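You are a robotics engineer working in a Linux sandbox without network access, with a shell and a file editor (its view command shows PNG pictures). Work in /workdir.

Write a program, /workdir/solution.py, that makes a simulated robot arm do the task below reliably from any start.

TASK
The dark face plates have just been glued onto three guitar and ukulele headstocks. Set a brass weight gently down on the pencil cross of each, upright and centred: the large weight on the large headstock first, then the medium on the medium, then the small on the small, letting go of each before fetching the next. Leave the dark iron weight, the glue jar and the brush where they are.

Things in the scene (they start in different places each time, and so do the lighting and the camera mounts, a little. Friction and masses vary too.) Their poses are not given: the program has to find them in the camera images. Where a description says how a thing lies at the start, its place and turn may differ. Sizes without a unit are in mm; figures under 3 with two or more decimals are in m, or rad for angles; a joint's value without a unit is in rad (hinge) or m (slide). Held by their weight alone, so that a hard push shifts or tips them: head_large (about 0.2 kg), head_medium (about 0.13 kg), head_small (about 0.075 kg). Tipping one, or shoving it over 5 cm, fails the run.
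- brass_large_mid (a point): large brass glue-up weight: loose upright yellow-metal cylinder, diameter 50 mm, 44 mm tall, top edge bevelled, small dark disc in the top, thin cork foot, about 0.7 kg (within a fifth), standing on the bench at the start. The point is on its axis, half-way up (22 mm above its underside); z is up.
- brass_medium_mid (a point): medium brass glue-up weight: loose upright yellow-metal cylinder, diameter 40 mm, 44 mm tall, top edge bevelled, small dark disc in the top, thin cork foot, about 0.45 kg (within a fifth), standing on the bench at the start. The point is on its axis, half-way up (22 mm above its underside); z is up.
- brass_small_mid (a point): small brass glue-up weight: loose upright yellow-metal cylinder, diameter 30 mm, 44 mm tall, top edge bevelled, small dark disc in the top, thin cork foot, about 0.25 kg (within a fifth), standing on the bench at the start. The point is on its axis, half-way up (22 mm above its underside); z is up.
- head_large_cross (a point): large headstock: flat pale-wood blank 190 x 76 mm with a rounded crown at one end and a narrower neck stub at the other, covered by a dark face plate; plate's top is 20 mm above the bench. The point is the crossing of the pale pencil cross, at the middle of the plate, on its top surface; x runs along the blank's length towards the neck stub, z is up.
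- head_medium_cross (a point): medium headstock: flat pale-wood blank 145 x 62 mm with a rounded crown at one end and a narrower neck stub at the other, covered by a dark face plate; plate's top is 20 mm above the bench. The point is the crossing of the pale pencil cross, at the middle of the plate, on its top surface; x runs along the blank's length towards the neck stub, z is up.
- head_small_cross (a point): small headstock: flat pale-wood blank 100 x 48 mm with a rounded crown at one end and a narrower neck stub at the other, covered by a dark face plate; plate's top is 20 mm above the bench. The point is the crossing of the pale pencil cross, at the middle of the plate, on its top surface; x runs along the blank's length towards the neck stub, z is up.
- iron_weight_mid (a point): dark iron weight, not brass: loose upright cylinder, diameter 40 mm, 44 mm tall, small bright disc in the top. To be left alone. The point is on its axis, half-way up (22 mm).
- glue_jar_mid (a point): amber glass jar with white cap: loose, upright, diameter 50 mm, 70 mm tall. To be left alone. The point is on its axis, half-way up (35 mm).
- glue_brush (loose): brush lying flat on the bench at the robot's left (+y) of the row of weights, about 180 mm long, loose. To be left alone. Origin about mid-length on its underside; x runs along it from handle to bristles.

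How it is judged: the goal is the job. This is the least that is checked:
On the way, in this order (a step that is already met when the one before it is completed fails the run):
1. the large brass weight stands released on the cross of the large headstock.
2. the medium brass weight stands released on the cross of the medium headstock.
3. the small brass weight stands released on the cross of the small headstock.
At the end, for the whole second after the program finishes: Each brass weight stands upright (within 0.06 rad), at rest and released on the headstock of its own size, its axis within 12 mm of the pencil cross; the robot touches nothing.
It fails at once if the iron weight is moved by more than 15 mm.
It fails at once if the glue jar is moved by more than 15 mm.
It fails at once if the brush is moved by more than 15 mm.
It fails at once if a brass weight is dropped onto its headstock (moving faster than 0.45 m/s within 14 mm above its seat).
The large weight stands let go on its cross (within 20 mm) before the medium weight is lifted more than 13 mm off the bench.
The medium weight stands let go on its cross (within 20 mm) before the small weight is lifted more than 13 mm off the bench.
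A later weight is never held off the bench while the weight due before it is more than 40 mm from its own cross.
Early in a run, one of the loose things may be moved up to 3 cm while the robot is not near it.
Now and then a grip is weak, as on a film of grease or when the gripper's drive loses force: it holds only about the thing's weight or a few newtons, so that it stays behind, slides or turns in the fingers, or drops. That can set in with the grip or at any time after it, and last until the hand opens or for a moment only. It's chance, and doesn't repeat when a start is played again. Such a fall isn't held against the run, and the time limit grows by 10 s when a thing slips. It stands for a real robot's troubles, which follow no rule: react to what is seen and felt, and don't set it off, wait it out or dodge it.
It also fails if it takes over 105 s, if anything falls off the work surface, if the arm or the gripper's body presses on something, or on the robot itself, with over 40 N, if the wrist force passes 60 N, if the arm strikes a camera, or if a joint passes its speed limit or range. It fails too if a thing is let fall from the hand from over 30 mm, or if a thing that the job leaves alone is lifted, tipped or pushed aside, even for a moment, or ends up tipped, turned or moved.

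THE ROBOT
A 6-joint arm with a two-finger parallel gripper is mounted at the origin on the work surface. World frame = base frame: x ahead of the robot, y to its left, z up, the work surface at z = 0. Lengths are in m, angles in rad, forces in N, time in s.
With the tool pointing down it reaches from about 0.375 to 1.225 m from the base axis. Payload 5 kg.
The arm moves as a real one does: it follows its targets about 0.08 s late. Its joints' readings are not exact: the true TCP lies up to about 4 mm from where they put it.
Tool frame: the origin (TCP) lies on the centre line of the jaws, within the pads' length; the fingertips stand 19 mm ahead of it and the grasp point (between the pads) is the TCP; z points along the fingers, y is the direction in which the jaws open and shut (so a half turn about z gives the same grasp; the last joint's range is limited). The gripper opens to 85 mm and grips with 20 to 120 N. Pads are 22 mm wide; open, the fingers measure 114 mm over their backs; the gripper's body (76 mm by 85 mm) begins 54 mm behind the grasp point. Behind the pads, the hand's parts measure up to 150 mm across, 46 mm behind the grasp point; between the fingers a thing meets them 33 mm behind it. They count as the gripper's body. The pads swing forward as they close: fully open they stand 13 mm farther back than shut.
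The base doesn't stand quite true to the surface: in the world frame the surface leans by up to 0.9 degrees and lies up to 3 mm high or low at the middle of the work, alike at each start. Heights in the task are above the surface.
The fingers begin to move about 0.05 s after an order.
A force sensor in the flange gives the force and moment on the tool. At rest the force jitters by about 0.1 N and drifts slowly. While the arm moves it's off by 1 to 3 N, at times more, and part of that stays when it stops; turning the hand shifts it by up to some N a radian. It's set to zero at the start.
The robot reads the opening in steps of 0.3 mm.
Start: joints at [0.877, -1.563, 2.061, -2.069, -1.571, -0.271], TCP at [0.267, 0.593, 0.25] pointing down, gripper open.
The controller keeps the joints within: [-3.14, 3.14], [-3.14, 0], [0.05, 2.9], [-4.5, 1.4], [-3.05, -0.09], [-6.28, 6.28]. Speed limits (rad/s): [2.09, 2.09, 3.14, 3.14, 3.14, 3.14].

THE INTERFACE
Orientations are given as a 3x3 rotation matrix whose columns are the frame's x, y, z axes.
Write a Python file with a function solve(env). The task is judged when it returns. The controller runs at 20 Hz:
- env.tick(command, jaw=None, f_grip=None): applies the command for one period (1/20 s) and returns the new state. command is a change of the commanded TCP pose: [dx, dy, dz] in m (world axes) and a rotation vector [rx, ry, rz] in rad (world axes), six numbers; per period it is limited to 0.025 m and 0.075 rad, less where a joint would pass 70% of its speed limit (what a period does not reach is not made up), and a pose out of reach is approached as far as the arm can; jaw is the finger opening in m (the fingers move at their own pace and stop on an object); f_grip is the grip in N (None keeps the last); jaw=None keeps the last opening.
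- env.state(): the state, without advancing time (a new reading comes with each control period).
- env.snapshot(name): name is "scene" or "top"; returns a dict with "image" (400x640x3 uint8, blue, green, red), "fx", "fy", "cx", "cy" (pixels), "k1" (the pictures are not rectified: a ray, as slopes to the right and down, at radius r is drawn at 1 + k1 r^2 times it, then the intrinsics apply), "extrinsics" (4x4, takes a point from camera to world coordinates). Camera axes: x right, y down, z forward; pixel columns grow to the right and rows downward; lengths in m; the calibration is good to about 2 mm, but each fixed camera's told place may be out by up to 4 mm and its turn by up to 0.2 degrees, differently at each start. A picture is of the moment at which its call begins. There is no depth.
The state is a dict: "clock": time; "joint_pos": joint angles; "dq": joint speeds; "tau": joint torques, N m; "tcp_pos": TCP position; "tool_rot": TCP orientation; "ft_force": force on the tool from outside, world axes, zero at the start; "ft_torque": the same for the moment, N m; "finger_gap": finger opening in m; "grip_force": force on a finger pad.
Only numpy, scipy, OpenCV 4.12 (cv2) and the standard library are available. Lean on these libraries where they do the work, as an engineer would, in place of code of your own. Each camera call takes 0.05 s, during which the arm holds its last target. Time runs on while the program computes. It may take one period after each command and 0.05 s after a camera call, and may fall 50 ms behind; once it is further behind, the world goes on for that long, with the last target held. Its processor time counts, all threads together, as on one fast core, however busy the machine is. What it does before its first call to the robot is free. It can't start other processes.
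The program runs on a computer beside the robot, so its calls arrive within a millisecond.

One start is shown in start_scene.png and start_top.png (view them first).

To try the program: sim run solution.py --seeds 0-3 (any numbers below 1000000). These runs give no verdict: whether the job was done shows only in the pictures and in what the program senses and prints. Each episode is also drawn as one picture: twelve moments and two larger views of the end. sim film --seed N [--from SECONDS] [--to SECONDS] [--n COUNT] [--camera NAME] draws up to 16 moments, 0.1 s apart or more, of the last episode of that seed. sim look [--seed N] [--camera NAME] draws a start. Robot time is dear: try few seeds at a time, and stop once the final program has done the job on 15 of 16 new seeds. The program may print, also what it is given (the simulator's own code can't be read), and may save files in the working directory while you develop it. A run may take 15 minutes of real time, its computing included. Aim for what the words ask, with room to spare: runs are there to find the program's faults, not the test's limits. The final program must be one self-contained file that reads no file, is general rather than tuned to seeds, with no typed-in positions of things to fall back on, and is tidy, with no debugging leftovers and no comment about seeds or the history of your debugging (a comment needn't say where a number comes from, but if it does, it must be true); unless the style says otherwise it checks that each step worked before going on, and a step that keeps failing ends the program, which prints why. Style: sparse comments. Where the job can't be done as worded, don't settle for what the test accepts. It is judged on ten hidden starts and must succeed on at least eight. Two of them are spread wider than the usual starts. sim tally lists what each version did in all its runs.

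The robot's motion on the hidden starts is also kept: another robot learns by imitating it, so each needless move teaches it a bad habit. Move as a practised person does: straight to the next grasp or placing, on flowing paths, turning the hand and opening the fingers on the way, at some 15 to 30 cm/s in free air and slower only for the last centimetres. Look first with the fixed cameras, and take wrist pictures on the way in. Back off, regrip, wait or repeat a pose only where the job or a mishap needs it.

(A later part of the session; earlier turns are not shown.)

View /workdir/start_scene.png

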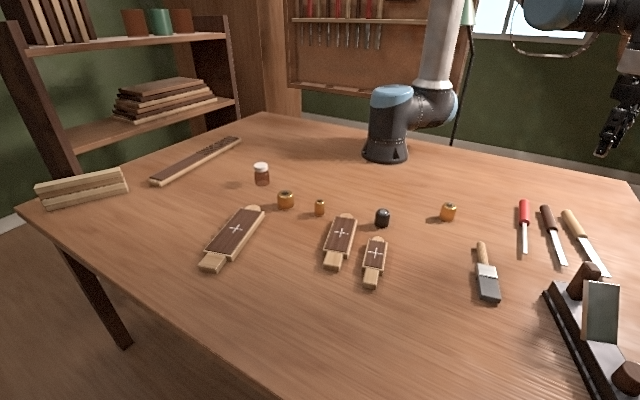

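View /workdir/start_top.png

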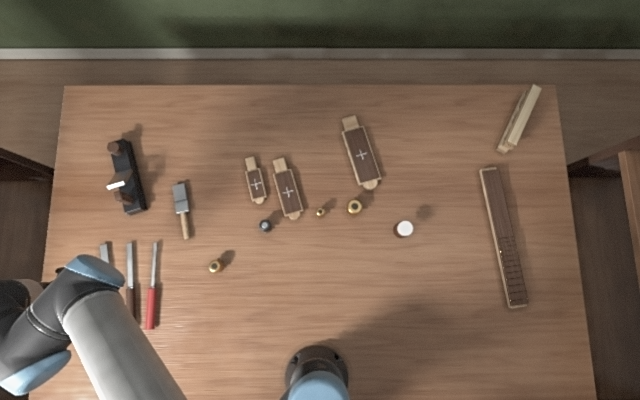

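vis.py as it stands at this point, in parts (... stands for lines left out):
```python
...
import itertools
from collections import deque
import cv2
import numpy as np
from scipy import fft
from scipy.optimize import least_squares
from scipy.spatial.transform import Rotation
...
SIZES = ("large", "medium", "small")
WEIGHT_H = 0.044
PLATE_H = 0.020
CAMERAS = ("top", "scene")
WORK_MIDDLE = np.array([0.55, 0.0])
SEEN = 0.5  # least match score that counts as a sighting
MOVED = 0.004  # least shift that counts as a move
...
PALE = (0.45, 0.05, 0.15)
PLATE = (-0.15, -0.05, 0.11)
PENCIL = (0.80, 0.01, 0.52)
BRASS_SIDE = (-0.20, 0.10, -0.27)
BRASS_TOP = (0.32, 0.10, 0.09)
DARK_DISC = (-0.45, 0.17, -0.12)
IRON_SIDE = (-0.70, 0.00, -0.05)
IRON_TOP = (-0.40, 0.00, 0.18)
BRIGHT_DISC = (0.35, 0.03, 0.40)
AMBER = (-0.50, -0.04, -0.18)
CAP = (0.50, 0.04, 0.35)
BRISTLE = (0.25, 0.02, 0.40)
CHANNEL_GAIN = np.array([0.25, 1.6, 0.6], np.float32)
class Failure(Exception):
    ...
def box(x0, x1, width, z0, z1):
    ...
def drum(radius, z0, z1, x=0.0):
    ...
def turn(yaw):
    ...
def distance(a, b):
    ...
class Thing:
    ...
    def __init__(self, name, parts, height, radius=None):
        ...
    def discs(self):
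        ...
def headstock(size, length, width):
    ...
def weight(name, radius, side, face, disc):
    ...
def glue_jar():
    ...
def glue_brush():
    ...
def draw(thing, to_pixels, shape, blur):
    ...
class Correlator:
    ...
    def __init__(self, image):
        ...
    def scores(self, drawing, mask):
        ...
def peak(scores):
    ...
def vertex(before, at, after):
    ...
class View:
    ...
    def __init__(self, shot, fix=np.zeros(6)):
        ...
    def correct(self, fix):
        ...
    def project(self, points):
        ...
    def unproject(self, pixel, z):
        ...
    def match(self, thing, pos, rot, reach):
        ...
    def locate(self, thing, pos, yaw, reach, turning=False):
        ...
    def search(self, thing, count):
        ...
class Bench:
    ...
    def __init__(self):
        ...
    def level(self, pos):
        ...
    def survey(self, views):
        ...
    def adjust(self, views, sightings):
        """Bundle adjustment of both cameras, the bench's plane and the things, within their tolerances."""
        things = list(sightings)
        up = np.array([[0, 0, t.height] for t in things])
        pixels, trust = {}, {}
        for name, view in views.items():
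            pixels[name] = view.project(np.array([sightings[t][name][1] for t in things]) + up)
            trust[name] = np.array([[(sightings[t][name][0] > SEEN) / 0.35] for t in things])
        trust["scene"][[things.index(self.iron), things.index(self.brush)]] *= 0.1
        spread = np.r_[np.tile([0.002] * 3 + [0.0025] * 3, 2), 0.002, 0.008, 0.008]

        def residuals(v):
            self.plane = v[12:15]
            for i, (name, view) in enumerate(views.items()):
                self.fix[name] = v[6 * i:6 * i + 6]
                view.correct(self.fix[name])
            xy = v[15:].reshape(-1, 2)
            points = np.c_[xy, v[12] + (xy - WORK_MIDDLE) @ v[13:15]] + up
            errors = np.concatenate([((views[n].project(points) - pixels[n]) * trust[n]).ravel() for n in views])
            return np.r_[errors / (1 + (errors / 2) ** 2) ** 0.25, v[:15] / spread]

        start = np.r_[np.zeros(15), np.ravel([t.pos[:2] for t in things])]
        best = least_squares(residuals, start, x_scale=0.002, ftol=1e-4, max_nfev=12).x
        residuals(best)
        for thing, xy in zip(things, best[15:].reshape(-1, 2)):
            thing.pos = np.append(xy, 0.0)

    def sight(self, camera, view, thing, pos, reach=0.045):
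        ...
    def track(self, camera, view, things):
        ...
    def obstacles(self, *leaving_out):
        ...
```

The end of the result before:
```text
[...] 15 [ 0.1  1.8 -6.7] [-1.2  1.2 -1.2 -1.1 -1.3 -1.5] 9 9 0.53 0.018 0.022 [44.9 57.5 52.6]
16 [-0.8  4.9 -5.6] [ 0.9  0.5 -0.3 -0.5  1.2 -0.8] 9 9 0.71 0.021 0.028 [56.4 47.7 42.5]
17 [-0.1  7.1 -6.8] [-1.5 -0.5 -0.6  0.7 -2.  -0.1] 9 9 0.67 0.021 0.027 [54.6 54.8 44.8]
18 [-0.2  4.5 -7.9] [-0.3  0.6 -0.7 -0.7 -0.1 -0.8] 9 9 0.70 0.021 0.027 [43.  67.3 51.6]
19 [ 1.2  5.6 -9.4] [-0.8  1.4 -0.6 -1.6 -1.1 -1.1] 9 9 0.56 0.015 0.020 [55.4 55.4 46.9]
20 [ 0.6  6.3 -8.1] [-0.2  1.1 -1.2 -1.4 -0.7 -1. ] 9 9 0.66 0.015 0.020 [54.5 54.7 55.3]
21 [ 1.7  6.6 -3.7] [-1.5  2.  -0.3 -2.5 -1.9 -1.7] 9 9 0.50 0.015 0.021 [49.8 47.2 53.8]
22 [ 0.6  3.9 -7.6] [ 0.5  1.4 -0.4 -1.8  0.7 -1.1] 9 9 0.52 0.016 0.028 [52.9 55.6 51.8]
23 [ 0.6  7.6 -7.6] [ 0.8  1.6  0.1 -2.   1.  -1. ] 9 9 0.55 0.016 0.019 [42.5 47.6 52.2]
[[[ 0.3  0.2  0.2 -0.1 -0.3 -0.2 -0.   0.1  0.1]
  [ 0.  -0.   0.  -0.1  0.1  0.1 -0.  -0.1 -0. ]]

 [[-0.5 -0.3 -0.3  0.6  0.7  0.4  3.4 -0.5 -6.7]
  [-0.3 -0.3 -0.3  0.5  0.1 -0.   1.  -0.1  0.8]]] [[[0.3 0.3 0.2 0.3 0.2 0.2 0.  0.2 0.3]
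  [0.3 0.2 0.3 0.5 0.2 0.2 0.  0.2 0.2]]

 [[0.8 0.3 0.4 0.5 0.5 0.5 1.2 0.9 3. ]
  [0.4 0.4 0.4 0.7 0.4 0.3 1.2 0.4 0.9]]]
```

```bash
cd /workdir; sed -i 's/(sightings\[t\]\[name\]\[0\] > SEEN)/(sightings[t][name][0] > 0.4)/' vis.py
cat > mot.py <<'E'


# ---------------------------------------------------------------- planning

GRASP_H = 0.029  # TCP above a weight's underside
HOVER_H = 0.115  # TCP above the bench, at which the empty hand clears everything
CARRY_GAP = 0.025  # a carried weight's underside above whatever it passes over


def wrap_half(angle):
    return (angle + np.pi / 2) % np.pi - np.pi / 2


def hand_discs(gap):
    """The hand as rows of offset along the jaw axis, radius, and underside relative to the TCP."""
    side = np.array([[gap / 2 + 0.006, 0.012, -0.019], [gap / 2 + 0.016, 0.016, 0.012], [0.055, 0.022, 0.040]])
    return np.vstack([side, side * (-1, 1, 1)])


def gaps(xy, yaws, parts, obstacles):
    """Plan-view gaps, indexed by pose, part and obstacle."""
    centres = xy[:, None] + parts[:, :1] * np.c_[np.cos(yaws), np.sin(yaws)][:, None]
    return np.linalg.norm(centres[:, :, None] - obstacles[:, :2], axis=-1) - parts[:, 1:2] - obstacles[:, 2]


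def choose_yaw(tcp, gap, obstacles, yaw):
    """The jaw direction nearest to yaw that leaves the fingers room at tcp, and that room."""
    turns = np.linspace(-np.pi / 2, np.pi / 2, 37)
    parts = hand_discs(gap)
    room = gaps(np.tile(tcp[:2], (len(turns), 1)), yaw + turns, parts, obstacles)
    room = np.where(tcp[2] + parts[:, 2:] < obstacles[:, 3] + 0.008, room, 1.0).min((1, 2))
    best = np.argmin(np.abs(turns) + (np.maximum(0.025 - room, 0) / 0.008) ** 2)
    return yaw + turns[best], room[best]


def plan_carry(start, end, radius, floor, obstacles, keep_off):
    """Poses (x, y, z, yaw) of a low curve from above start to above end.

    It goes round things rather than over them where it can, so that a weight that slips falls a short way
    and onto nothing that has to be left alone."""
    line = end[:2] - start[:2]
    length = max(np.linalg.norm(line), 1e-6)
    t = np.linspace(0, 1, max(int(length / 0.015), 4))
    yaws = start[3] + t * (end[3] - start[3])
    across = np.array([-line[1], line[0]]) / length
    parts = np.vstack([[0, radius, -GRASP_H], hand_discs(2 * radius)[[0, 1, 3, 4]]])
    straight = start[:2] + t[:, None] * line
    near = np.linalg.norm(straight[:, None] - obstacles[:, :2], axis=-1).min(0) < 0.25
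    obstacles = obstacles[near & (obstacles[:, 3] + CARRY_GAP + GRASP_H > floor + 0.008)]
    options = []
    bows = np.array([0, 0.04, -0.04, 0.09, -0.09, 0.16, -0.16, 0.24, -0.24]) * min(1, length / 0.25)
    for a, b in itertools.product(bows, bows):
        xy = straight + (3 * t * (1 - t) * (a * (1 - t) + b * t))[:, None] * across
        over = gaps(xy, yaws, parts, obstacles) < 0.016
        z = np.where(over, obstacles[:, 3] + CARRY_GAP - parts[:, 2:], floor).max((1, 2), initial=floor)
        steps = np.linalg.norm(np.gradient(xy, axis=0), axis=1)
        risk = np.clip(1 - gaps(xy, yaws, parts[:1], keep_off)[:, 0].min(1) / 0.045, 0, 1)
        cramped = np.linalg.norm(xy, axis=1) < MIN_REACH
        cost = steps @ (1 + 3 * risk + 20 * cramped) + 4 * (z.max() - floor) + 0.1 * abs(a - b)
        options.append((cost, xy, z, np.cumsum(steps)))
    _, xy, z, along = min(options, key=lambda option: option[0])
    slope = 0.6 * np.maximum(np.abs(along[:, None] - along) - 0.025, 0)
    z = (z - slope).max(1)
    z = np.minimum(np.maximum.accumulate(z), np.maximum.accumulate(z[::-1])[::-1])
    return np.c_[xy, z, yaws]


# ---------------------------------------------------------------- motion

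PERIOD = 0.05
MIN_REACH = 0.39
TURN_SPEED = 1.1
SMOOTHING = np.hanning(10)[1:-1] / np.hanning(10).sum()


def tool_rotation(yaw):
    return turn(yaw) @ np.array([[0, 1, 0], [1, 0, 0], [0, 0, -1.0]])


class Arm:
    """A lead pose (x, y, z, jaw direction) runs through waypoints; the arm follows its moving average."""

    def __init__(self, env):
        self.env, self.state = env, env.state()
        rot = np.asarray(self.state["tool_rot"])
        self.sent = np.append(self.state["tcp_pos"], np.arctan2(rot[1, 1], rot[0, 1]))
        self.jaw = self.force = None
        self.route = deque()
        self.halt(self.sent)

    @property
    def tcp(self):
        return np.asarray(self.state["tcp_pos"])

    @property
    def lead(self):
        return self.trail[-1]

    def halt(self, pose):
        self.route.clear()
        self.trail = deque([np.array(pose)] * len(SMOOTHING), maxlen=len(SMOOTHING))

    def go(self, pose, speed):
        self.route.append((np.array(pose), speed))

    def time_to(self, pose, speed, start):
        return max(np.linalg.norm(pose[:3] - start[:3]) / speed, abs(pose[3] - start[3]) / TURN_SPEED)

    def advance(self):
        pose, time = self.lead, PERIOD
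        while self.route and time > 0:
            goal, speed = self.route[0]
            needed = self.time_to(goal, speed, pose)
            pose = goal if needed <= time else pose + (goal - pose) * time / needed
            if needed <= time:
                self.route.popleft()
            time -= needed
        self.trail.append(pose)
        return SMOOTHING @ np.array(self.trail)

    def send(self, pose):
        step = pose - self.sent
        step *= min(1, 0.0245 / max(np.linalg.norm(step[:3]), 1e-9), 0.074 / max(abs(step[3]), 1e-9))
        self.sent = self.sent + step
        self.state = self.env.tick([*step[:3], 0, 0, step[3]], self.jaw, self.force)

    def tick(self):
        self.send(self.advance())

    def snapshot(self, camera):
        """A picture on the move: the period for which the arm is held is shared out before and after it."""
        self.send((self.advance() + self.advance()) / 2)
        return self.env.snapshot(camera)

    def run(self, stop=lambda: False, settle=False):
        """Runs the route, and with settle on to a standstill; returns True if stop cut it short."""
        while self.route or (settle and np.abs(self.sent - self.lead).max() > 1e-4):
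            self.tick()
            if stop():
                return True
        return False


# ---------------------------------------------------------------- the job

FAST, CARRY, NEAR, CREEP = 0.28, 0.22, 0.13, 0.018
GRIP = 60.0
CENTRED = 0.008
ATTEMPTS = 4


class Job:
    def __init__(self, env):
        self.bench = Bench()
        self.arm = Arm(env)
        self.bench.survey({name: View(env.snapshot(name)) for name in CAMERAS})
        self.finished = []

    def look(self, camera, leaving_out=()):
        view = View(self.arm.snapshot(camera), self.bench.fix[camera])
        things = [t for t in self.bench.things if t not in self.finished and t not in leaving_out]
        return view, self.bench.track(camera, view, things)

    def aim_at(self, brass):
        """Grasp pose and opening for a weight."""
        tcp = brass.pos + (0, 0, GRASP_H)
        for spare in (0.030, 0.022):
            gap = 2 * brass.radius + spare
            yaw, room = choose_yaw(tcp, gap, self.bench.obstacles(brass), self.arm.lead[3])
            if room > 0.008:
                break
        print('aim',brass.name,tcp.round(4),round(yaw,2),gap,round(room,4))
        return np.append(tcp, yaw), gap

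    def fetch(self, brass):
        arm = self.arm
        grasp, arm.jaw = self.aim_at(brass)
        above = np.array([0, 0, HOVER_H - GRASP_H, 0])
        arm.go(grasp + above, FAST)
        arm.run()
        self.look("scene")
        if distance(brass.pos, grasp) > 0:
            grasp, arm.jaw = self.aim_at(brass)
            arm.go(grasp + above, NEAR)
        arm.go(grasp + (0, 0, 0.03, 0), 0.2)
        arm.go(grasp, NEAR)
        arm.run(settle=True)
        arm.jaw, arm.force = 0.0, GRIP
        for camera in CAMERAS:
            self.look(camera, [brass])
        for _ in range(20):
            arm.tick()
            if arm.state["grip_force"] > 0.7 * GRIP:
                break

    def place(self, brass, head):
        arm, bench = self.arm, self.bench
        start = arm.lead
        seat = head.pos + (0, 0, PLATE_H + GRASP_H)
        obstacles = bench.obstacles(brass)
        seat = np.append(seat, choose_yaw(seat, 2 * brass.radius + 0.02, bench.obstacles(brass, head), start[3])[0])
        keep_off = np.vstack([t.discs() for t in bench.things if t not in bench.heads and t is not brass])
        path = plan_carry(start, seat, brass.radius, seat[2] + CARRY_GAP, obstacles, keep_off)
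        arm.go(path[0], NEAR)
        for pose in path[1:]:
            arm.go(pose, CARRY)
        arm.go(seat + (0, 0, 0.005, 0), 0.06)
        arm.go(seat - (0, 0, 0.008, 0), CREEP)
        arm.run(lambda: not len(arm.route) > 2)
        base = arm.state["ft_force"][2]
        arm.run(lambda: arm.state["ft_force"][2] > base + 10, settle=True)
        print('touch',arm.tcp-seat[:3])
        arm.halt(np.r_[arm.sent[:2], arm.tcp[2], arm.sent[3]])
        arm.jaw = 2 * brass.radius + 0.02
        for _ in range(20):
            arm.tick()
            if arm.state["finger_gap"] > arm.jaw - 0.008:
                break
        brass.pos = head.pos + (0, 0, PLATE_H)
        self.finished += [brass, head]
        arm.go(np.r_[seat[:2], head.pos[2] + HOVER_H, seat[3]], 0.2)
        arm.run()


def solve(env):
    job = Job(env)
    for brass, head in zip(job.bench.brass, job.bench.heads):
        job.fetch(brass)
        job.place(brass, head)
    job.arm.run(settle=True)
E
cat > wrap.py <<'E'

import pickle, time as _t
_solve = solve
class _Env:
    def __init__(s, env): s.env=env; s.log=[]; s.shots=[]
    def state(s): return s.env.state()
    def tick(s, c, jaw=None, f=None):
        st=s.env.tick(c,jaw,f); s.log.append((np.array(c),jaw,st)); return st
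    def snapshot(s, n):
        r=s.env.snapshot(n); s.shots.append((s.log[-1][2]['clock'] if s.log else 0,n,r)); return r
def solve(env):
    e=_Env(env); end={}
    try:
        _solve(e)
        print('done at %.2f'%env.state()['clock'])
        a=Arm(env); a.go(a.sent+(0,0,.08,0),.3); a.go((.3,.5,.25,a.sent[3]),.45); a.run(settle=True)
        end={n:env.snapshot(n) for n in CAMERAS}
    finally:
        pickle.dump((e.log,e.shots,end),open('data/run.pkl','wb'))
E
cat > go.sh <<'E'
cat vis.py mot.py > solution.py; cat solution.py ${W:-wrap.py} > dev.py
for i in "$@"; do rm -f data/run.pkl; sim run dev.py --seeds $i | grep -v '^1 run'; mv data/run.pkl data/r$i.pkl; python3 ev.py $i; done
E
cat > ev.py <<'E'
import sys,pickle
from solution import *
np.set_printoptions(precision=1,suppress=True,linewidth=200)
for i in sys.argv[1:]:
    log,shots,end=pickle.load(open(f'data/r{i}.pkl','rb'))
    if not end: continue
    b=Bench(); b.survey({n:View(s) for _,n,s in shots[:2]}); v=View(end['top'],b.fix['top']); o=''
    for w,h in zip(b.brass,b.heads):
        sh,ph,yh=v.locate(h,h.pos,h.yaw,12,True); sw,pw,_=v.locate(w,ph+(0,0,.02),0,6)
        o+=' %s (%.2f %.2f, head moved %.0f)'%((pw-ph)[:2]*1e3,sh,sw,1e3*distance(ph,h.pos))
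    print('  EVAL',i,o,'others',np.array([1e3*distance(v.locate(t,t.pos,t.yaw,12,True)[1],t.pos) for t in b.things[6:]]))
E
cat > pl.py <<'E'
import sys,pickle,numpy as np
log,shots,end=pickle.load(open(f'data/r{sys.argv[1]}.pkl','rb')); a,b=map(float,sys.argv[2:4])
np.set_printoptions(precision=1,suppress=True,linewidth=200,floatmode='fixed')
p=log[0][2]
for c,j,s in log:
    if a<=s['clock']<=b: print('%.2f'%s['clock'],c[:3]*1e3,s['tcp_pos']*1e3,'v%.0f'%(1e3*np.linalg.norm(s['tcp_pos']-p['tcp_pos'])/max(s['clock']-p['clock'],.01)),'F',s['ft_force'],'gap %.1f g %.0f'%(s['finger_gap']*1e3,s['grip_force']))
    p=s
E
bash go.sh 0; python3 pl.py 0 2 10; ls pics
```

```text
seed 0: ran (22.66 s, 0.46 s of it while the program computed)
  peaks (forces smoothed over 0.04 s; joint_speed as a share of its limit): {'wrist_N': 25.85, 'joint_speed': 0.44}
  printed:
    aim large brass weight [0.3881 0.2157 0.0294] -0.42 0.08 0.0371
    touch [-3.30420137e-05 -5.18070463e-06 -7.78133833e-03]
    aim medium brass weight [ 0.417  -0.0615  0.0306] -0.16 0.07 0.0242
    touch [ 8.68947637e-05 -4.06943897e-05  1.53435793e-03]
    aim small brass weight [ 0.3473 -0.2452  0.0309] -0.16 0.06 0.1177
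    touch [ 0.00028158 -0.00010651 -0.00159461]
    done at 19.16
seed 0 drawn, picture: /workdir/pics/film_27_0.png
  EVAL 0  [-16.  -19.2] (0.74 0.00, head moved 16) [-3.5 -2.7] (0.48 0.75, head moved 1) [-3.  -1.8] (0.47 0.68, head moved 1) others [0.2 0.6 0.1]
2.01 [  4.1 -12.6  -4.5] [364.7 288.6 141.5] v280 F [ 0.5 -0.3  0.3] gap 80.1 g 0
2.06 [  4.0 -12.6  -4.5] [368.8 276.0 137.0] v280 F [-0.0  0.4  0.2] gap 80.1 g 0
2.11 [  5.7 -17.6  -6.3] [373.1 263.0 132.4] v290 F [-1.0  2.9  1.2] gap 80.1 g 0
2.21 [  4.6 -14.2  -5.3] [379.7 241.2 124.4] v242 F [-3.5  3.4  1.3] gap 80.1 g 0
2.26 [ 1.9 -6.0 -3.3] [383.0 231.8 121.0] v211 F [ 1.1 -0.8  1.0] gap 80.1 g 0
2.31 [ 1.1 -3.4 -4.0] [385.5 223.9 117.1] v182 F [ 0.4 -0.7  1.3] gap 80.1 g 0
2.36 [ 0.4 -1.4 -5.5] [387.1 219.2 113.2] v127 F [-0.2 -0.9  0.3] gap 80.1 g 0
2.41 [ 0.1 -0.3 -7.3] [388.0 216.8 108.2] v111 F [ 0.8 -0.7  0.9] gap 80.1 g 0
2.46 [ 0.0  0.0 -8.8] [388.4 215.9 101.8] v131 F [-0.1 -0.1  0.7] gap 80.1 g 0
2.51 [ 0.0  0.0 -9.5] [388.5 215.7  93.7] v161 F [-1.0 -0.9 -0.0] gap 80.1 g 0
2.56 [ 0.0  0.0 -9.4] [388.4 215.7  84.6] v182 F [-0.2  0.1  1.0] gap 80.1 g 0
2.61 [ 0.0  0.0 -8.7] [388.3 215.7  75.2] v188 F [-0.2 -0.4 -0.5] gap 80.1 g 0
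2.66 [ 0.0  0.0 -7.9] [388.2 215.7  66.2] v180 F [-0.1  0.2 -0.3] gap 80.1 g 0
2.71 [ 0.0  0.0 -7.1] [388.1 215.7  57.9] v166 F [-0.3  0.8 -1.3] gap 80.1 g 0
2.76 [ 0.0  0.0 -6.1] [388.0 215.7  50.4] v150 F [ 0.9  1.4 -1.5] gap 80.1 g 0
2.81 [ 0.0  0.0 -4.9] [388.0 215.7  43.9] v131 F [ 0.1 -0.1 -1.0] gap 80.1 g 0
2.86 [ 0.0  0.0 -3.6] [388.0 215.7  38.6] v107 F [-0.2 -0.3 -0.4] gap 80.1 g 0
2.91 [ 0.0  0.0 -2.2] [387.9 215.7  34.4] v83 F [ 0.4 -0.5 -0.9] gap 80.1 g 0
2.96 [ 0.0  0.0 -1.0] [387.9 215.7  31.7] v55 F [-0.2  0.3 -0.2] gap 80.1 g 0
3.01 [ 0.0  0.0 -0.3] [387.9 215.7  30.2] v29 F [-0.6 -0.3 -0.3] gap 80.1 g 0
3.06 [ 0.0  0.0 -0.0] [387.9 215.7  29.5] v13 F [ 0.2  0.2 -0.2] gap 80.1 g 0
3.16 [0.0 0.0 0.0] [388.0 215.7  29.4] v2 F [ 0.1  0.1 -0.5] gap 67.5 g 0
3.26 [0.0 0.0 0.0] [388.0 215.7  29.4] v1 F [0.2 0.3 0.1] gap 52.9 g 0
3.31 [0.0 0.0 0.0] [388.8 215.8  29.9] v17 F [-3.1  0.4 21.0] gap 48.4 g 58
3.36 [0.0 0.0 0.2] [388.9 215.8  30.0] v3 F [-2.3  0.2 14.3] gap 48.4 g 59
3.41 [0.0 0.0 0.8] [388.8 215.8  30.1] v3 F [1.9 0.6 2.3] gap 48.4 g 61
3.46 [0.0 0.0 1.8] [388.3 215.7  30.4] v11 F [-0.4  0.3 -7.8] gap 48.2 g 63
3.51 [0.0 0.0 3.2] [387.6 215.7  31.5] v25 F [-0.3  0.4 -9.2] gap 48.2 g 63
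3.56 [0.0 0.0 4.7] [387.4 215.6  34.0] v51 F [ 0.1 -0.9 -9.2] gap 48.2 g 63
3.61 [0.0 0.0 5.7] [387.4 215.6  38.0] v80 F [ -0.3   0.2 -10.2] gap 48.2 g 63
3.66 [0.0 0.0 6.3] [387.4 215.6  43.2] v104 F [-0.7 -0.4 -8.8] gap 48.2 g 63
3.71 [ 0.3 -0.1  6.3] [387.5 215.6  49.2] v120 F [-0.3 -0.8 -7.6] gap 48.2 g 63
3.76 [ 1.2 -0.4  5.8] [387.8 215.6  55.5] v125 F [-0.3  0.1 -6.3] gap 48.2 g 63
3.81 [ 2.9 -0.8  4.7] [388.7 215.3  61.4] v120 F [-1.0  0.1 -7.1] gap 48.2 g 63
3.86 [ 5.2 -1.3  3.3] [391.1 214.7  66.5] v113 F [-2.0  0.6 -6.1] gap 48.2 g 63
3.91 [ 7.6 -1.6  1.9] [395.5 213.6  70.4] v119 F [-1.7  0.8 -6.6] gap 48.2 g 63
3.96 [ 9.4 -1.4  0.8] [402.0 212.2  72.8] v143 F [-2.6  0.8 -6.3] gap 48.2 g 63
4.01 [10.5 -0.7  0.2] [410.6 210.8  74.2] v176 F [-1.7  0.7 -6.6] gap 48.2 g 63
4.06 [10.7  0.5  0.0] [420.6 209.9  74.8] v200 F [-0.7 -1.3 -5.4] gap 48.2 g 63
4.11 [10.6  1.8  0.0] [431.1 209.9  75.0] v211 F [ 0.4 -1.6 -6.4] gap 48.2 g 63
4.16 [10.3  3.1  0.0] [441.7 211.2  75.0] v214 F [ 0.1 -3.8 -7.7] gap 48.2 g 63
4.21 [9.9 4.3 0.0] [452.2 213.7  74.9] v215 F [ 1.9 -1.6 -5.0] gap 48.2 g 63
4.26 [9.5 5.3 0.0] [462.3 217.5  74.9] v216 F [ 0.6 -2.3 -4.8] gap 48.2 g 62
4.31 [9.0 6.1 0.0] [472.0 222.3  74.9] v216 F [ 0.2 -0.9 -6.3] gap 47.3 g 62
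4.36 [8.6 6.8 0.0] [481.2 228.1  74.9] v218 F [-0.4  0.9 -0.1] gap 44.2 g 0
4.41 [8.3 7.2 0.0] [490.3 234.6  75.2] v224 F [-1.1  1.0  0.3] gap 36.4 g 0
4.46 [8.1 7.5 0.0] [498.8 241.6  75.2] v220 F [ 0.9  0.5 -0.8] gap 28.6 g 0
4.51 [7.9 7.6 0.0] [506.9 249.0  75.2] v220 F [ 0.3 -0.2 -0.7] gap 20.7 g 0
4.56 [8.0 7.6 0.0] [514.9 256.5  75.2] v220 F [ 0.5  1.4 -1.2] gap 12.6 g 0
4.61 [8.1 7.4 0.0] [522.9 264.1  75.2] v220 F [-0.1  0.5  0.0] gap 4.5 g 0
4.66 [ 8.3  7.1 -0.0] [530.9 271.6  75.2] v220 F [ 0.3 -0.8 -0.4] gap 0.3 g 0
4.71 [ 8.2  6.5 -0.1] [539.1 278.8  75.2] v218 F [-0.8 -0.9  0.7] gap 0.0 g 0
4.76 [ 7.5  5.5 -0.5] [547.2 285.5  75.1] v212 F [-0.4 -0.5  0.4] gap 0.0 g 0
4.81 [ 6.1  4.2 -1.0] [554.9 291.4  74.8] v194 F [ 0.2 -0.4  0.0] gap 0.0 g 0
4.86 [ 4.2  2.7 -1.6] [561.6 296.1  74.0] v163 F [ 1.3 -0.1  0.0] gap 0.0 g 0
4.91 [ 2.4  1.4 -2.2] [566.6 299.5  72.7] v123 F [1.7 0.5 0.5] gap 0.0 g 0
4.96 [ 0.9  0.6 -2.7] [569.7 301.5  70.8] v84 F [0.7 0.6 0.5] gap 0.0 g 0
5.01 [ 0.2  0.1 -2.9] [571.3 302.5  68.2] v63 F [ 0.9 -0.0  0.2] gap 0.0 g 0
5.06 [ 0.0  0.0 -2.8] [571.8 302.8  65.4] v59 F [ 0.2 -0.4 -0.3] gap 0.0 g 0
5.11 [ 0.0  0.0 -2.6] [571.8 302.9  62.5] v58 F [-1.1 -0.1 -0.5] gap 0.0 g 0
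5.16 [ 0.0  0.0 -2.2] [571.7 302.9  59.8] v54 F [-1.3 -0.6 -1.1] gap 0.0 g 0
5.21 [ 0.0  0.0 -1.7] [571.7 302.8  57.4] v47 F [-0.2 -0.6 -0.4] gap 0.0 g 0
5.26 [ 0.0  0.0 -1.3] [571.6 302.8  55.5] v38 F [ 0.0 -0.5  0.1] gap 0.0 g 0
5.31 [ 0.0  0.0 -1.0] [571.6 302.8  54.0] v30 F [ 0.3 -0.3 -0.8] gap 0.0 g 0
5.36 [ 0.0  0.0 -0.9] [571.6 302.8  52.9] v23 F [-0.3  0.3  0.4] gap 0.0 g 0
5.41 [ 0.0  0.0 -0.9] [571.7 302.8  51.9] v20 F [-0.4  0.6 -0.3] gap 0.0 g 0
5.46 [ 0.0  0.0 -0.9] [571.7 302.8  51.0] v18 F [-0.5 -0.3  0.3] gap 0.0 g 0
5.51 [ 0.0  0.0 -0.9] [571.7 302.8  50.1] v18 F [-0.3 -0.3  0.3] gap 0.0 g 0
5.56 [ 0.0  0.0 -0.9] [571.7 302.8  49.2] v18 F [0.0 0.1 0.5] gap 0.0 g 0
5.61 [ 0.0  0.0 -0.9] [571.7 302.8  48.3] v18 F [-0.2  0.4  0.4] gap 0.0 g 0
5.66 [ 0.0  0.0 -0.9] [571.7 302.8  47.4] v18 F [0.1 0.2 0.2] gap 0.0 g 0
5.71 [ 0.0  0.0 -0.9] [571.7 302.8  46.5] v18 F [ 0.2 -0.6  0.4] gap 0.0 g 0
5.76 [ 0.0  0.0 -0.9] [571.7 302.8  45.6] v18 F [ 0.1 -0.2  0.2] gap 0.0 g 0
5.81 [ 0.0  0.0 -0.8] [571.7 302.8  44.7] v18 F [0.1 0.5 0.0] gap 0.0 g 0
5.86 [ 0.0  0.0 -0.6] [571.7 302.8  43.9] v16 F [0.0 0.2 0.1] gap 0.0 g 0
5.91 [ 0.0  0.0 -0.4] [571.7 302.8  43.2] v14 F [ 0.0 -0.0  0.1] gap 0.0 g 0
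5.96 [ 0.0  0.0 -0.2] [571.7 302.8  42.7] v10 F [ 0.1  0.1 -0.1] gap 0.0 g 0
6.01 [ 0.0  0.0 -0.1] [571.7 302.8  42.4] v6 F [-0.1  0.3  0.1] gap 0.0 g 0
6.06 [0.0 0.0 0.2] [571.7 302.8  42.3] v3 F [-0.0  0.2 -0.0] gap 0.0 g 0
6.11 [0.0 0.0 0.0] [571.7 302.8  42.3] v1 F [-0.1  0.2  0.2] gap 5.9 g 0
6.16 [0.0 0.0 0.0] [571.7 302.8  42.4] v2 F [-0.1  0.3  0.1] gap 13.4 g 0
6.21 [0.0 0.0 0.0] [571.7 302.8  42.4] v0 F [-0.1  0.2 -0.0] gap 20.7 g 0
6.26 [0.0 0.0 0.0] [571.7 302.8  42.4] v0 F [-0.0  0.2  0.0] gap 28.3 g 0
6.31 [0.0 0.0 0.0] [571.7 302.8  42.4] v0 F [-0.2  0.2 -0.1] gap 35.8 g 0
6.36 [0.0 0.0 0.0] [571.7 302.8  42.4] v0 F [-0.0  0.2 -0.1] gap 43.1 g 0
6.41 [0.0 0.0 0.0] [571.7 302.8  42.4] v0 F [0.0 0.3 0.0] gap 50.7 g 0
6.46 [0.0 0.0 0.0] [571.7 302.8  42.4] v0 F [-0.1  0.1 -0.1] gap 58.0 g 0
6.51 [0.0 0.0 0.0] [571.7 302.8  42.4] v0 F [-0.2  0.1 -0.0] gap 65.2 g 0
6.56 [0.0 0.0 0.3] [571.7 302.8  42.4] v0 F [-0.2 -0.1 -0.3] gap 69.7 g 0
6.61 [0.0 0.0 1.2] [571.6 302.8  42.6] v4 F [-0.1  0.3 -0.7] gap 70.0 g 0
6.66 [0.0 0.0 2.8] [571.6 302.8  43.5] v18 F [ 0.6  0.4 -0.9] gap 70.0 g 0
6.71 [0.0 0.0 5.0] [571.5 302.8  45.7] v44 F [ 0.6  0.3 -1.1] gap 70.0 g 0
6.76 [0.0 0.0 7.2] [571.4 302.7  49.8] v82 F [-0.6 -0.2 -1.4] gap 70.0 g 0
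6.81 [0.0 0.0 8.8] [571.4 302.7  56.0] v124 F [ 0.2 -0.9 -1.8] gap 70.0 g 0
6.86 [0.0 0.0 9.7] [571.4 302.7  64.0] v161 F [ 0.4 -0.3  0.1] gap 70.0 g 0
6.91 [-0.0  0.0  9.8] [571.5 302.8  73.4] v186 F [-1.2  0.8  0.3] gap 70.0 g 0
6.96 [-0.1 -0.3  9.2] [571.7 302.7  83.1] v196 F [-0.7 -0.2  0.4] gap 70.0 g 0
7.01 [-0.6 -1.5  7.8] [571.7 302.5  92.6] v190 F [-0.1  0.3  1.1] gap 70.0 g 0
7.06 [-1.6 -3.7  5.8] [571.3 301.3 101.0] v170 F [-0.1  1.2  1.6] gap 70.0 g 0
7.11 [-2.7 -6.4  3.7] [570.2 298.4 107.7] v148 F [0.2 2.6 1.8] gap 70.0 g 0
7.16 [-3.9 -9.2  1.8] [567.9 293.0 112.3] v149 F [1.2 3.6 3.0] gap 70.0 g 0
7.21 [ -4.8 -11.4   0.6] [564.5 284.9 115.0] v183 F [0.1 2.2 1.3] gap 70.0 g 0
7.26 [ -5.3 -12.6   0.1] [560.1 274.5 116.2] v227 F [-0.1  2.6  0.0] gap 70.0 g 0
7.31 [ -5.5 -12.9   0.0] [554.9 262.6 116.5] v261 F [0.3 1.4 0.3] gap 70.0 g 0
7.36 [ -5.5 -12.9   0.0] [549.5 249.9 116.4] v277 F [0.3 0.6 0.8] gap 70.0 g 0
7.41 [ -5.5 -12.9   0.0] [543.9 237.0 116.4] v281 F [-1.2  1.8  0.5] gap 70.0 g 0
7.46 [ -5.5 -12.9   0.0] [538.4 224.0 116.4] v281 F [-0.8  2.3  0.3] gap 70.0 g 0
7.51 [ -5.5 -12.9   0.0] [532.9 211.1 116.4] v281 F [-1.1  1.0 -0.6] gap 70.0 g 0
7.56 [ -5.5 -12.9   0.0] [527.4 198.2 116.4] v280 F [ 0.0  1.2 -0.6] gap 70.0 g 0
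7.61 [ -5.5 -12.9   0.0] [522.0 185.3 116.4] v280 F [-1.0  0.5 -1.1] gap 70.0 g 0
7.66 [ -5.5 -12.9   0.0] [516.5 172.4 116.4] v280 F [-1.6  0.0 -0.3] gap 70.0 g 0
7.71 [ -5.5 -12.9   0.0] [511.0 159.6 116.4] v280 F [-1.3  1.9 -0.3] gap 70.0 g 0
7.76 [ -5.5 -12.9   0.0] [505.5 146.7 116.4] v280 F [-1.5  1.3  1.0] gap 70.0 g 0
7.81 [ -5.5 -12.9   0.0] [500.1 133.8 116.5] v280 F [ 0.1  1.5 -0.7] gap 70.0 g 0
7.86 [ -5.5 -12.9   0.0] [494.6 120.9 116.5] v280 F [0.2 0.8 1.5] gap 70.0 g 0
7.91 [ -5.5 -12.9   0.0] [489.1 108.0 116.5] v280 F [-1.4  2.7  1.5] gap 70.0 g 0
7.96 [ -5.5 -12.9   0.0] [483.7  95.1 116.5] v280 F [-1.4  1.0 -0.3] gap 70.0 g 0
8.01 [ -5.5 -12.9   0.0] [478.2  82.2 116.5] v280 F [-1.8 -0.4 -0.6] gap 70.0 g 0
8.06 [ -5.5 -12.9   0.0] [472.7  69.3 116.5] v280 F [-1.2  1.2 -0.9] gap 70.0 g 0
8.11 [ -5.5 -12.9   0.0] [467.2  56.5 116.5] v280 F [-1.6  0.3  1.1] gap 70.0 g 0
8.16 [ -5.5 -12.9   0.0] [461.8  43.6 116.6] v280 F [-2.6  0.2 -0.1] gap 70.0 g 0
8.21 [ -5.5 -12.9   0.0] [456.3  30.7 116.6] v280 F [-3.5  1.8  0.9] gap 70.0 g 0
8.26 [ -5.5 -12.9   0.0] [450.8  17.8 116.6] v280 F [-0.1 -0.1 -0.2] gap 70.0 g 0
8.31 [ -5.5 -12.9   0.0] [445.4   4.9 116.6] v280 F [-1.8 -0.2 -0.2] gap 70.0 g 0
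8.36 [ -5.4 -12.6   0.0] [439.9  -7.9 116.6] v279 F [-2.2 -2.0  0.3] gap 70.0 g 0
8.41 [ -7.0 -16.6   0.0] [434.4 -21.0 116.6] v285 F [-1.0  1.6  0.6] gap 70.0 g 0
8.51 [ -5.1 -12.1  -0.2] [425.6 -41.8 116.7] v225 F [-1.2  4.7 -0.0] gap 70.0 g 0
8.56 [-1.9 -4.4 -1.2] [422.1 -49.9 116.4] v178 F [-2.6 -2.2  0.4] gap 70.0 g 0
8.61 [-0.9 -2.1 -2.8] [419.5 -56.2 115.5] v137 F [-2.7 -2.6 -0.2] gap 70.0 g 0
8.66 [-0.3 -0.7 -5.0] [418.1 -59.7 113.3] v87 F [-2.4 -2.3  0.6] gap 70.0 g 0
8.71 [-0.0 -0.1 -7.2] [417.5 -61.1 109.1] v89 F [-2.1 -1.3  2.5] gap 70.0 g 0
8.76 [ 0.0  0.0 -8.8] [417.4 -61.7 102.9] v124 F [-0.2  0.5  1.6] gap 70.0 g 0
8.81 [ 0.0  0.0 -9.5] [417.4 -61.7  94.9] v160 F [-1.5  0.4  0.1] gap 70.0 g 0
8.86 [ 0.0  0.0 -9.4] [417.3 -61.7  85.8] v183 F [-2.8  0.1 -1.2] gap 70.0 g 0
8.91 [ 0.0  0.0 -8.7] [417.2 -61.6  76.4] v188 F [-2.1 -0.8  0.3] gap 70.0 g 0
8.96 [ 0.0  0.0 -7.9] [417.1 -61.5  67.4] v180 F [-2.5 -1.1 -0.4] gap 70.0 g 0
9.01 [ 0.0  0.0 -7.1] [417.0 -61.5  59.1] v166 F [-1.9  0.0  0.6] gap 70.0 g 0
9.06 [ 0.0  0.0 -6.1] [417.0 -61.4  51.6] v149 F [-3.1 -0.4 -0.1] gap 70.0 g 0
9.11 [ 0.0  0.0 -4.9] [416.9 -61.4  45.1] v130 F [-2.8 -0.2 -0.6] gap 70.0 g 0
9.16 [ 0.0  0.0 -3.6] [416.9 -61.4  39.7] v108 F [-1.5  0.4 -0.4] gap 70.0 g 0
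9.21 [ 0.0  0.0 -2.2] [416.9 -61.4  35.6] v82 F [-2.7 -0.8 -1.4] gap 70.0 g 0
9.26 [ 0.0  0.0 -1.0] [416.8 -61.4  32.9] v55 F [-2.0  0.1 -0.2] gap 70.0 g 0
9.31 [ 0.0  0.0 -0.3] [416.8 -61.3  31.3] v30 F [-1.9 -0.3 -0.5] gap 70.0 g 0
9.36 [ 0.0  0.0 -0.0] [416.9 -61.4  30.7] v12 F [-1.6  0.6 -0.2] gap 70.0 g 0
9.46 [0.0 0.0 0.0] [417.0 -61.4  30.6] v2 F [-1.7  0.3  0.1] gap 57.1 g 0
9.56 [0.0 0.0 0.0] [417.1 -61.5  30.7] v2 F [-0.1 -0.3  1.4] gap 42.0 g 0
9.61 [0.0 0.0 0.0] [417.5 -61.7  31.0] v11 F [-4.0  1.9 15.2] gap 38.4 g 58
9.66 [0.0 0.0 0.2] [417.5 -61.7  31.0] v1 F [-2.9  0.5 10.2] gap 38.4 g 59
9.71 [0.0 0.0 0.8] [417.4 -61.7  31.1] v3 F [-1.0 -0.6 -1.2] gap 38.4 g 60
9.76 [0.0 0.0 1.8] [417.0 -61.4  31.4] v12 F [-1.9 -0.0 -4.9] gap 38.4 g 61
9.81 [0.0 0.0 3.3] [416.7 -61.3  32.7] v27 F [-2.0 -0.2 -5.2] gap 38.4 g 61
9.86 [0.0 0.0 4.7] [416.6 -61.2  35.3] v53 F [-2.6 -0.0 -5.4] gap 38.4 g 61
9.91 [0.0 0.0 5.7] [416.6 -61.2  39.3] v80 F [-2.3  0.7 -5.8] gap 38.4 g 61
9.96 [0.0 0.0 6.3] [416.6 -61.2  44.6] v104 F [-2.8  0.1 -5.8] gap 38.4 g 61
film_27_0.png
m_scene0.png
m_scene1.png
m_top0.png
m_top1.png
z.png
```

View /workdir/pics/film_27_0.png

```bash
cd /workdir; python3 pl.py 0 11.3 13; python3 pl.py 0 14.6 15.8;python3 pl.py 0 17.2 18.6; sim film --seed 0 --from 4.1 --to 5.6 --n 16
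```

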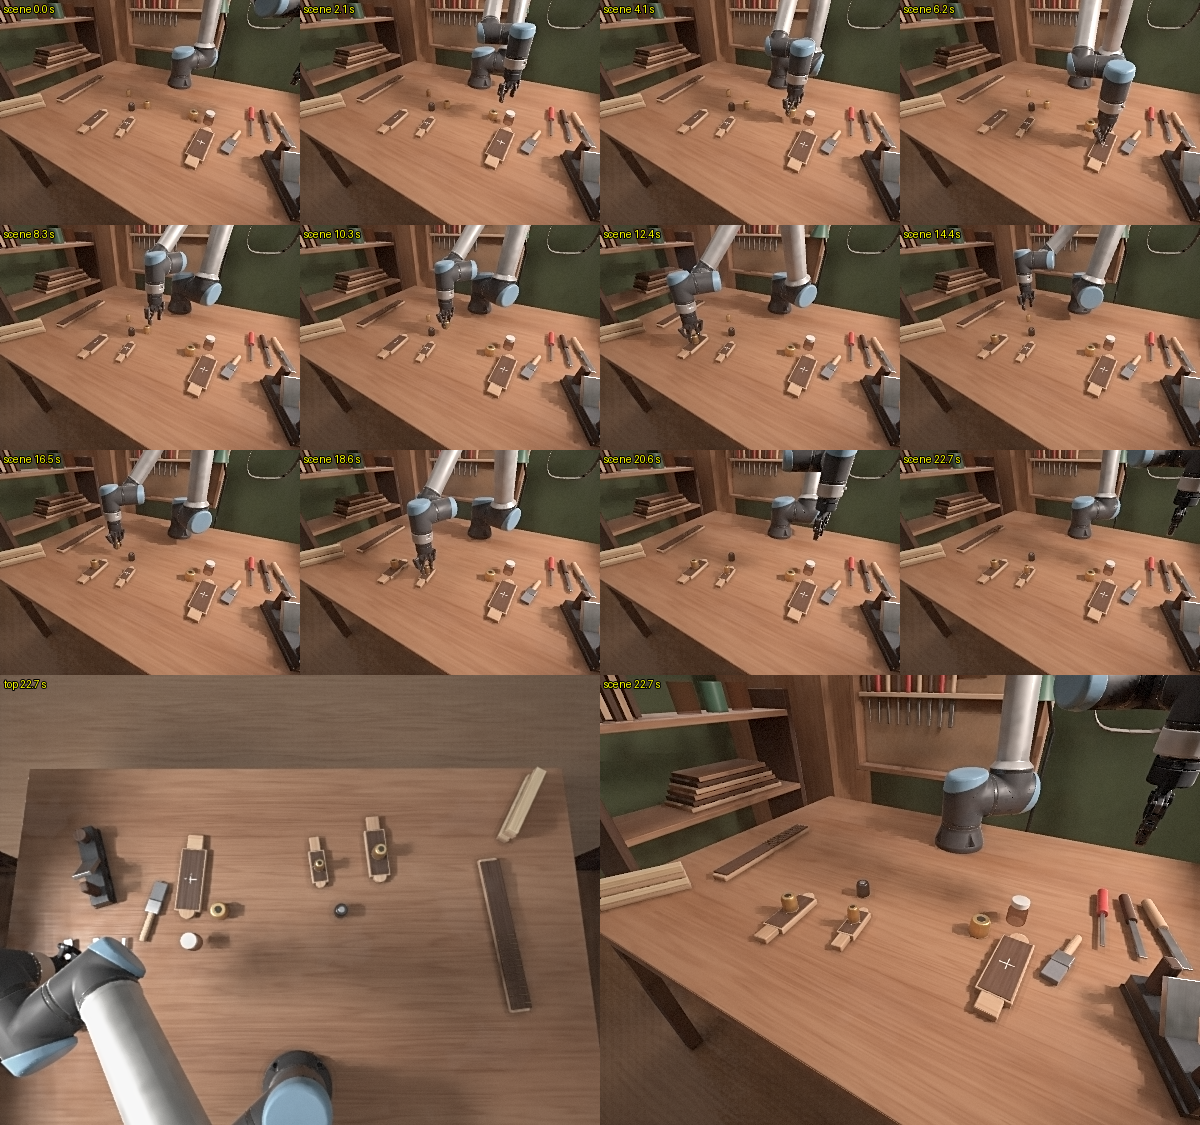

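```text
11.31 [  4.7 -10.0   0.0] [ 611.0 -140.7   77.5] v220 F [-2.1 -0.8 -3.7] gap 38.4 g 61
11.36 [  4.5 -10.0   0.0] [ 615.7 -150.7   77.5] v220 F [-2.3 -0.5 -3.9] gap 38.4 g 61
11.41 [  4.5 -10.0   0.0] [ 620.3 -160.6   77.5] v220 F [-1.2 -1.2 -5.9] gap 38.4 g 61
11.46 [  4.5 -10.0   0.0] [ 624.8 -170.7   77.4] v220 F [-1.2 -0.4 -5.3] gap 38.4 g 61
11.51 [  4.5 -10.0   0.0] [ 629.3 -180.7   77.4] v220 F [-1.8  0.3 -5.9] gap 38.4 g 61
11.56 [  4.6 -10.0   0.0] [ 633.9 -190.7   77.4] v220 F [-3.0 -0.1 -3.7] gap 38.4 g 61
11.61 [ 4.7 -9.7 -0.0] [ 638.5 -200.7   77.4] v220 F [-3.0 -0.5 -3.9] gap 38.4 g 61
11.66 [ 4.6 -9.1 -0.2] [ 643.1 -210.5   77.4] v217 F [-1.6 -1.1 -3.0] gap 38.4 g 61
11.71 [ 4.0 -7.7 -0.6] [ 647.7 -219.8   77.2] v207 F [-1.9 -1.2 -3.4] gap 38.4 g 61
11.76 [ 3.1 -5.7 -1.2] [ 652.0 -228.0   76.8] v184 F [-1.3 -2.0 -2.9] gap 38.4 g 61
11.81 [ 2.0 -3.6 -1.9] [ 655.5 -234.5   75.9] v150 F [-1.7 -1.9 -3.1] gap 38.4 g 61
11.86 [ 1.0 -1.8 -2.4] [ 657.9 -239.1   74.3] v108 F [-2.0 -2.0 -3.1] gap 38.4 g 61
11.91 [ 0.4 -0.6 -2.8] [ 659.3 -241.7   72.1] v75 F [-0.6 -1.1 -3.0] gap 38.4 g 61
11.96 [ 0.1 -0.1 -2.9] [ 660.0 -242.9   69.4] v60 F [-0.7 -0.7 -4.2] gap 38.4 g 61
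12.01 [ 0.0  0.0 -2.8] [ 660.2 -243.2   66.5] v59 F [-1.9 -0.7 -4.8] gap 38.4 g 61
12.06 [ 0.0  0.0 -2.4] [ 660.1 -243.2   63.6] v57 F [-1.8  0.8 -4.7] gap 38.4 g 61
12.11 [ 0.0  0.0 -2.0] [ 660.1 -243.1   61.0] v52 F [-1.7  0.0 -4.0] gap 38.4 g 61
12.16 [ 0.0  0.0 -1.5] [ 660.0 -243.1   58.8] v44 F [-1.8  0.4 -4.8] gap 38.4 g 61
12.21 [ 0.0  0.0 -1.2] [ 660.0 -243.1   57.1] v35 F [-2.0 -0.2 -3.9] gap 38.4 g 61
12.26 [ 0.0  0.0 -1.0] [ 660.0 -243.0   55.7] v27 F [-2.1  1.0 -4.0] gap 38.4 g 61
12.31 [ 0.0  0.0 -0.9] [ 660.0 -243.1   54.7] v21 F [-2.1  0.4 -3.9] gap 38.4 g 61
12.36 [ 0.0  0.0 -0.9] [ 660.4 -243.3   54.3] v13 F [-6.2  3.4 19.3] gap 38.4 g 63
12.41 [0.0 0.0 1.4] [ 661.0 -243.6   54.3] v13 F [-6.2  2.9 20.1] gap 38.4 g 63
12.46 [0.0 0.0 0.0] [ 660.5 -243.4   54.1] v10 F [-2.5  0.8  0.2] gap 44.2 g 0
12.51 [0.0 0.0 0.0] [ 660.4 -243.3   54.3] v4 F [-1.7  0.7  0.1] gap 51.5 g 0
12.56 [0.0 0.0 0.0] [ 660.4 -243.3   54.3] v1 F [-1.7  0.4  0.3] gap 58.8 g 0
12.61 [0.0 0.0 0.3] [ 660.4 -243.2   54.3] v0 F [-1.7  0.3  0.0] gap 59.9 g 0
12.66 [0.0 0.0 1.2] [ 660.3 -243.2   54.5] v4 F [-1.4  0.3 -0.1] gap 59.9 g 0
12.71 [0.0 0.0 2.8] [ 660.2 -243.2   55.4] v17 F [-1.8 -0.1 -0.7] gap 59.9 g 0
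12.76 [0.0 0.0 5.0] [ 660.1 -243.1   57.5] v44 F [-2.2  0.4 -1.0] gap 59.9 g 0
12.81 [0.0 0.0 7.2] [ 660.1 -243.1   61.6] v81 F [-2.3  0.8 -1.6] gap 59.9 g 0
12.86 [0.0 0.0 8.8] [ 660.0 -243.1   67.8] v124 F [-2.6 -0.0 -1.9] gap 59.9 g 0
12.91 [0.0 0.0 9.6] [ 660.1 -243.1   75.8] v161 F [-1.9 -0.1 -1.7] gap 59.9 g 0
12.96 [-0.4 -0.0  9.2] [ 660.2 -243.2   85.1] v184 F [-1.5 -0.2  0.8] gap 59.9 g 0
14.61 [ 0.0  0.0 -8.7] [ 347.4 -245.4   76.7] v188 F [-1.7 -0.4  0.6] gap 59.9 g 0
14.66 [ 0.0  0.0 -7.9] [ 347.4 -245.3   67.7] v180 F [-2.8  0.1 -0.4] gap 59.9 g 0
14.71 [ 0.0  0.0 -7.1] [ 347.3 -245.2   59.4] v166 F [-2.3  0.1 -0.1] gap 59.9 g 0
14.76 [ 0.0  0.0 -6.1] [ 347.3 -245.1   51.9] v150 F [-2.1  0.3 -0.1] gap 59.9 g 0
14.81 [ 0.0  0.0 -4.9] [ 347.3 -245.1   45.4] v131 F [-1.6  1.0  0.7] gap 59.9 g 0
14.86 [ 0.0  0.0 -3.6] [ 347.3 -245.1   40.0] v108 F [-2.7 -0.3 -1.4] gap 59.9 g 0
14.91 [ 0.0  0.0 -2.2] [ 347.2 -245.1   35.9] v82 F [-2.7 -0.5 -1.5] gap 59.9 g 0
14.96 [ 0.0  0.0 -1.0] [ 347.2 -245.0   33.1] v55 F [-2.4  0.3 -0.2] gap 59.9 g 0
15.01 [ 0.0  0.0 -0.3] [ 347.2 -245.0   31.6] v30 F [-2.4  0.0 -0.5] gap 59.9 g 0
15.06 [ 0.0  0.0 -0.0] [ 347.2 -245.1   31.0] v12 F [-2.2  0.5  0.2] gap 59.9 g 0
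15.16 [0.0 0.0 0.0] [ 347.3 -245.1   30.8] v2 F [-2.2  0.2  0.2] gap 46.8 g 0
15.26 [0.0 0.0 0.0] [ 347.4 -245.2   30.9] v2 F [-2.6 -0.5  0.4] gap 31.6 g 0
15.31 [0.0 0.0 0.0] [ 347.5 -245.5   31.2] v8 F [-3.1  2.0  9.1] gap 28.6 g 58
15.36 [0.0 0.0 0.2] [ 347.5 -245.5   31.2] v0 F [-2.1  0.1  5.7] gap 28.6 g 59
15.41 [0.0 0.0 0.8] [ 347.4 -245.4   31.2] v3 F [-1.7 -0.6 -1.8] gap 28.6 g 59
15.46 [0.0 0.0 1.8] [ 347.3 -245.1   31.6] v10 F [-1.8  0.6 -2.9] gap 28.6 g 59
15.51 [0.0 0.0 3.3] [ 347.2 -245.0   33.0] v28 F [-2.1 -0.1 -3.6] gap 28.3 g 59
15.56 [0.0 0.0 4.7] [ 347.1 -244.9   35.7] v53 F [-1.8 -0.8 -3.8] gap 28.3 g 59
15.61 [0.0 0.0 5.7] [ 347.1 -244.9   39.7] v80 F [-1.1  0.1 -3.5] gap 28.3 g 59
15.66 [0.0 0.0 6.3] [ 347.1 -244.9   44.9] v104 F [-0.4 -0.5 -4.1] gap 28.3 g 59
15.71 [ 0.3 -0.0  6.3] [ 347.2 -244.9   50.9] v120 F [-1.0  0.2 -1.9] gap 28.3 g 59
15.76 [ 1.2 -0.1  5.8] [ 347.5 -245.0   57.2] v126 F [-1.1  0.4 -2.9] gap 28.3 g 59
17.21 [5.0 9.8 0.0] [ 590.0 -132.3   76.7] v220 F [-1.6 -0.7 -3.3] gap 28.3 g 59
17.26 [4.7 9.9 0.0] [ 595.2 -122.6   76.7] v220 F [-1.9 -0.6 -2.5] gap 28.3 g 59
17.31 [ 4.3 10.0 -0.0] [ 600.0 -112.8   76.7] v220 F [-3.4 -0.2 -2.9] gap 28.3 g 59
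17.36 [ 3.9  9.7 -0.1] [ 604.4 -102.8   76.6] v218 F [-2.5 -0.7 -3.1] gap 28.3 g 59
17.41 [ 3.2  8.7 -0.5] [608.4 -93.1  76.5] v211 F [-1.8  0.4 -3.5] gap 28.3 g 59
17.46 [ 2.5  6.9 -1.0] [611.9 -84.1  76.2] v193 F [-1.5  1.3 -3.2] gap 28.3 g 59
17.51 [ 1.6  4.7 -1.6] [614.6 -76.5  75.4] v161 F [-1.3  1.9 -3.4] gap 28.3 g 59
17.56 [ 0.9  2.6 -2.3] [616.6 -70.9  74.0] v121 F [-2.0  2.6 -3.7] gap 28.3 g 59
17.61 [ 0.3  1.0 -2.7] [617.8 -67.4  72.0] v84 F [-1.5  2.4 -2.5] gap 28.3 g 59
17.66 [ 0.1  0.2 -2.9] [618.4 -65.7  69.5] v62 F [-2.3  1.7 -2.1] gap 28.3 g 59
17.71 [ 0.0  0.0 -2.8] [618.5 -65.0  66.7] v58 F [-2.9  0.6 -2.4] gap 28.3 g 59
17.76 [ 0.0  0.0 -2.6] [618.5 -64.9  63.8] v58 F [-2.5  0.4 -2.8] gap 28.3 g 59
17.81 [ 0.0  0.0 -2.1] [618.5 -64.9  61.2] v54 F [-1.9  0.0 -2.5] gap 28.3 g 59
17.86 [ 0.0  0.0 -1.7] [618.5 -64.9  58.8] v47 F [-1.7  0.8 -3.1] gap 28.3 g 59
17.91 [ 0.0  0.0 -1.3] [618.5 -64.9  56.9] v38 F [-1.8  0.6 -3.0] gap 28.3 g 59
17.96 [ 0.0  0.0 -1.0] [618.4 -64.9  55.4] v30 F [-2.1  0.7 -2.0] gap 28.3 g 59
18.01 [ 0.0  0.0 -0.9] [618.4 -64.9  54.3] v23 F [-2.0  0.3 -2.4] gap 28.3 g 59
18.06 [ 0.0  0.0 -0.9] [618.5 -65.0  53.3] v19 F [-1.8  0.3 -2.3] gap 28.3 g 59
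18.11 [ 0.0  0.0 -0.9] [618.5 -65.0  52.4] v18 F [-1.9  0.3 -2.3] gap 28.3 g 59
18.16 [ 0.0  0.0 -0.9] [618.5 -65.0  51.5] v18 F [-1.9  0.1 -2.7] gap 28.3 g 59
18.21 [ 0.0  0.0 -0.9] [618.5 -65.0  50.6] v18 F [-2.6 -0.0 -2.8] gap 28.3 g 59
18.26 [ 0.0  0.0 -0.9] [619.0 -65.2  50.2] v13 F [-7.7  1.6 24.3] gap 28.6 g 62
18.31 [0.0 0.0 1.6] [619.6 -65.4  50.2] v14 F [-6.6  1.6 25.9] gap 28.6 g 62
18.36 [0.0 0.0 0.0] [619.1 -65.2  50.2] v11 F [-2.2  0.2  0.6] gap 34.4 g 0
18.41 [0.0 0.0 0.0] [618.8 -65.1  50.3] v6 F [-2.0 -0.0  0.4] gap 41.7 g 0
18.46 [0.0 0.0 0.0] [618.7 -65.1  50.3] v2 F [-2.0 -0.0  0.3] gap 48.7 g 0
18.51 [0.0 0.0 0.3] [618.7 -65.0  50.3] v1 F [-2.0  0.1  0.2] gap 49.8 g 0
18.56 [0.0 0.0 1.2] [618.6 -65.0  50.5] v4 F [-2.4  0.0  0.1] gap 50.1 g 0
picture: /workdir/pics/part_0_0.png
```

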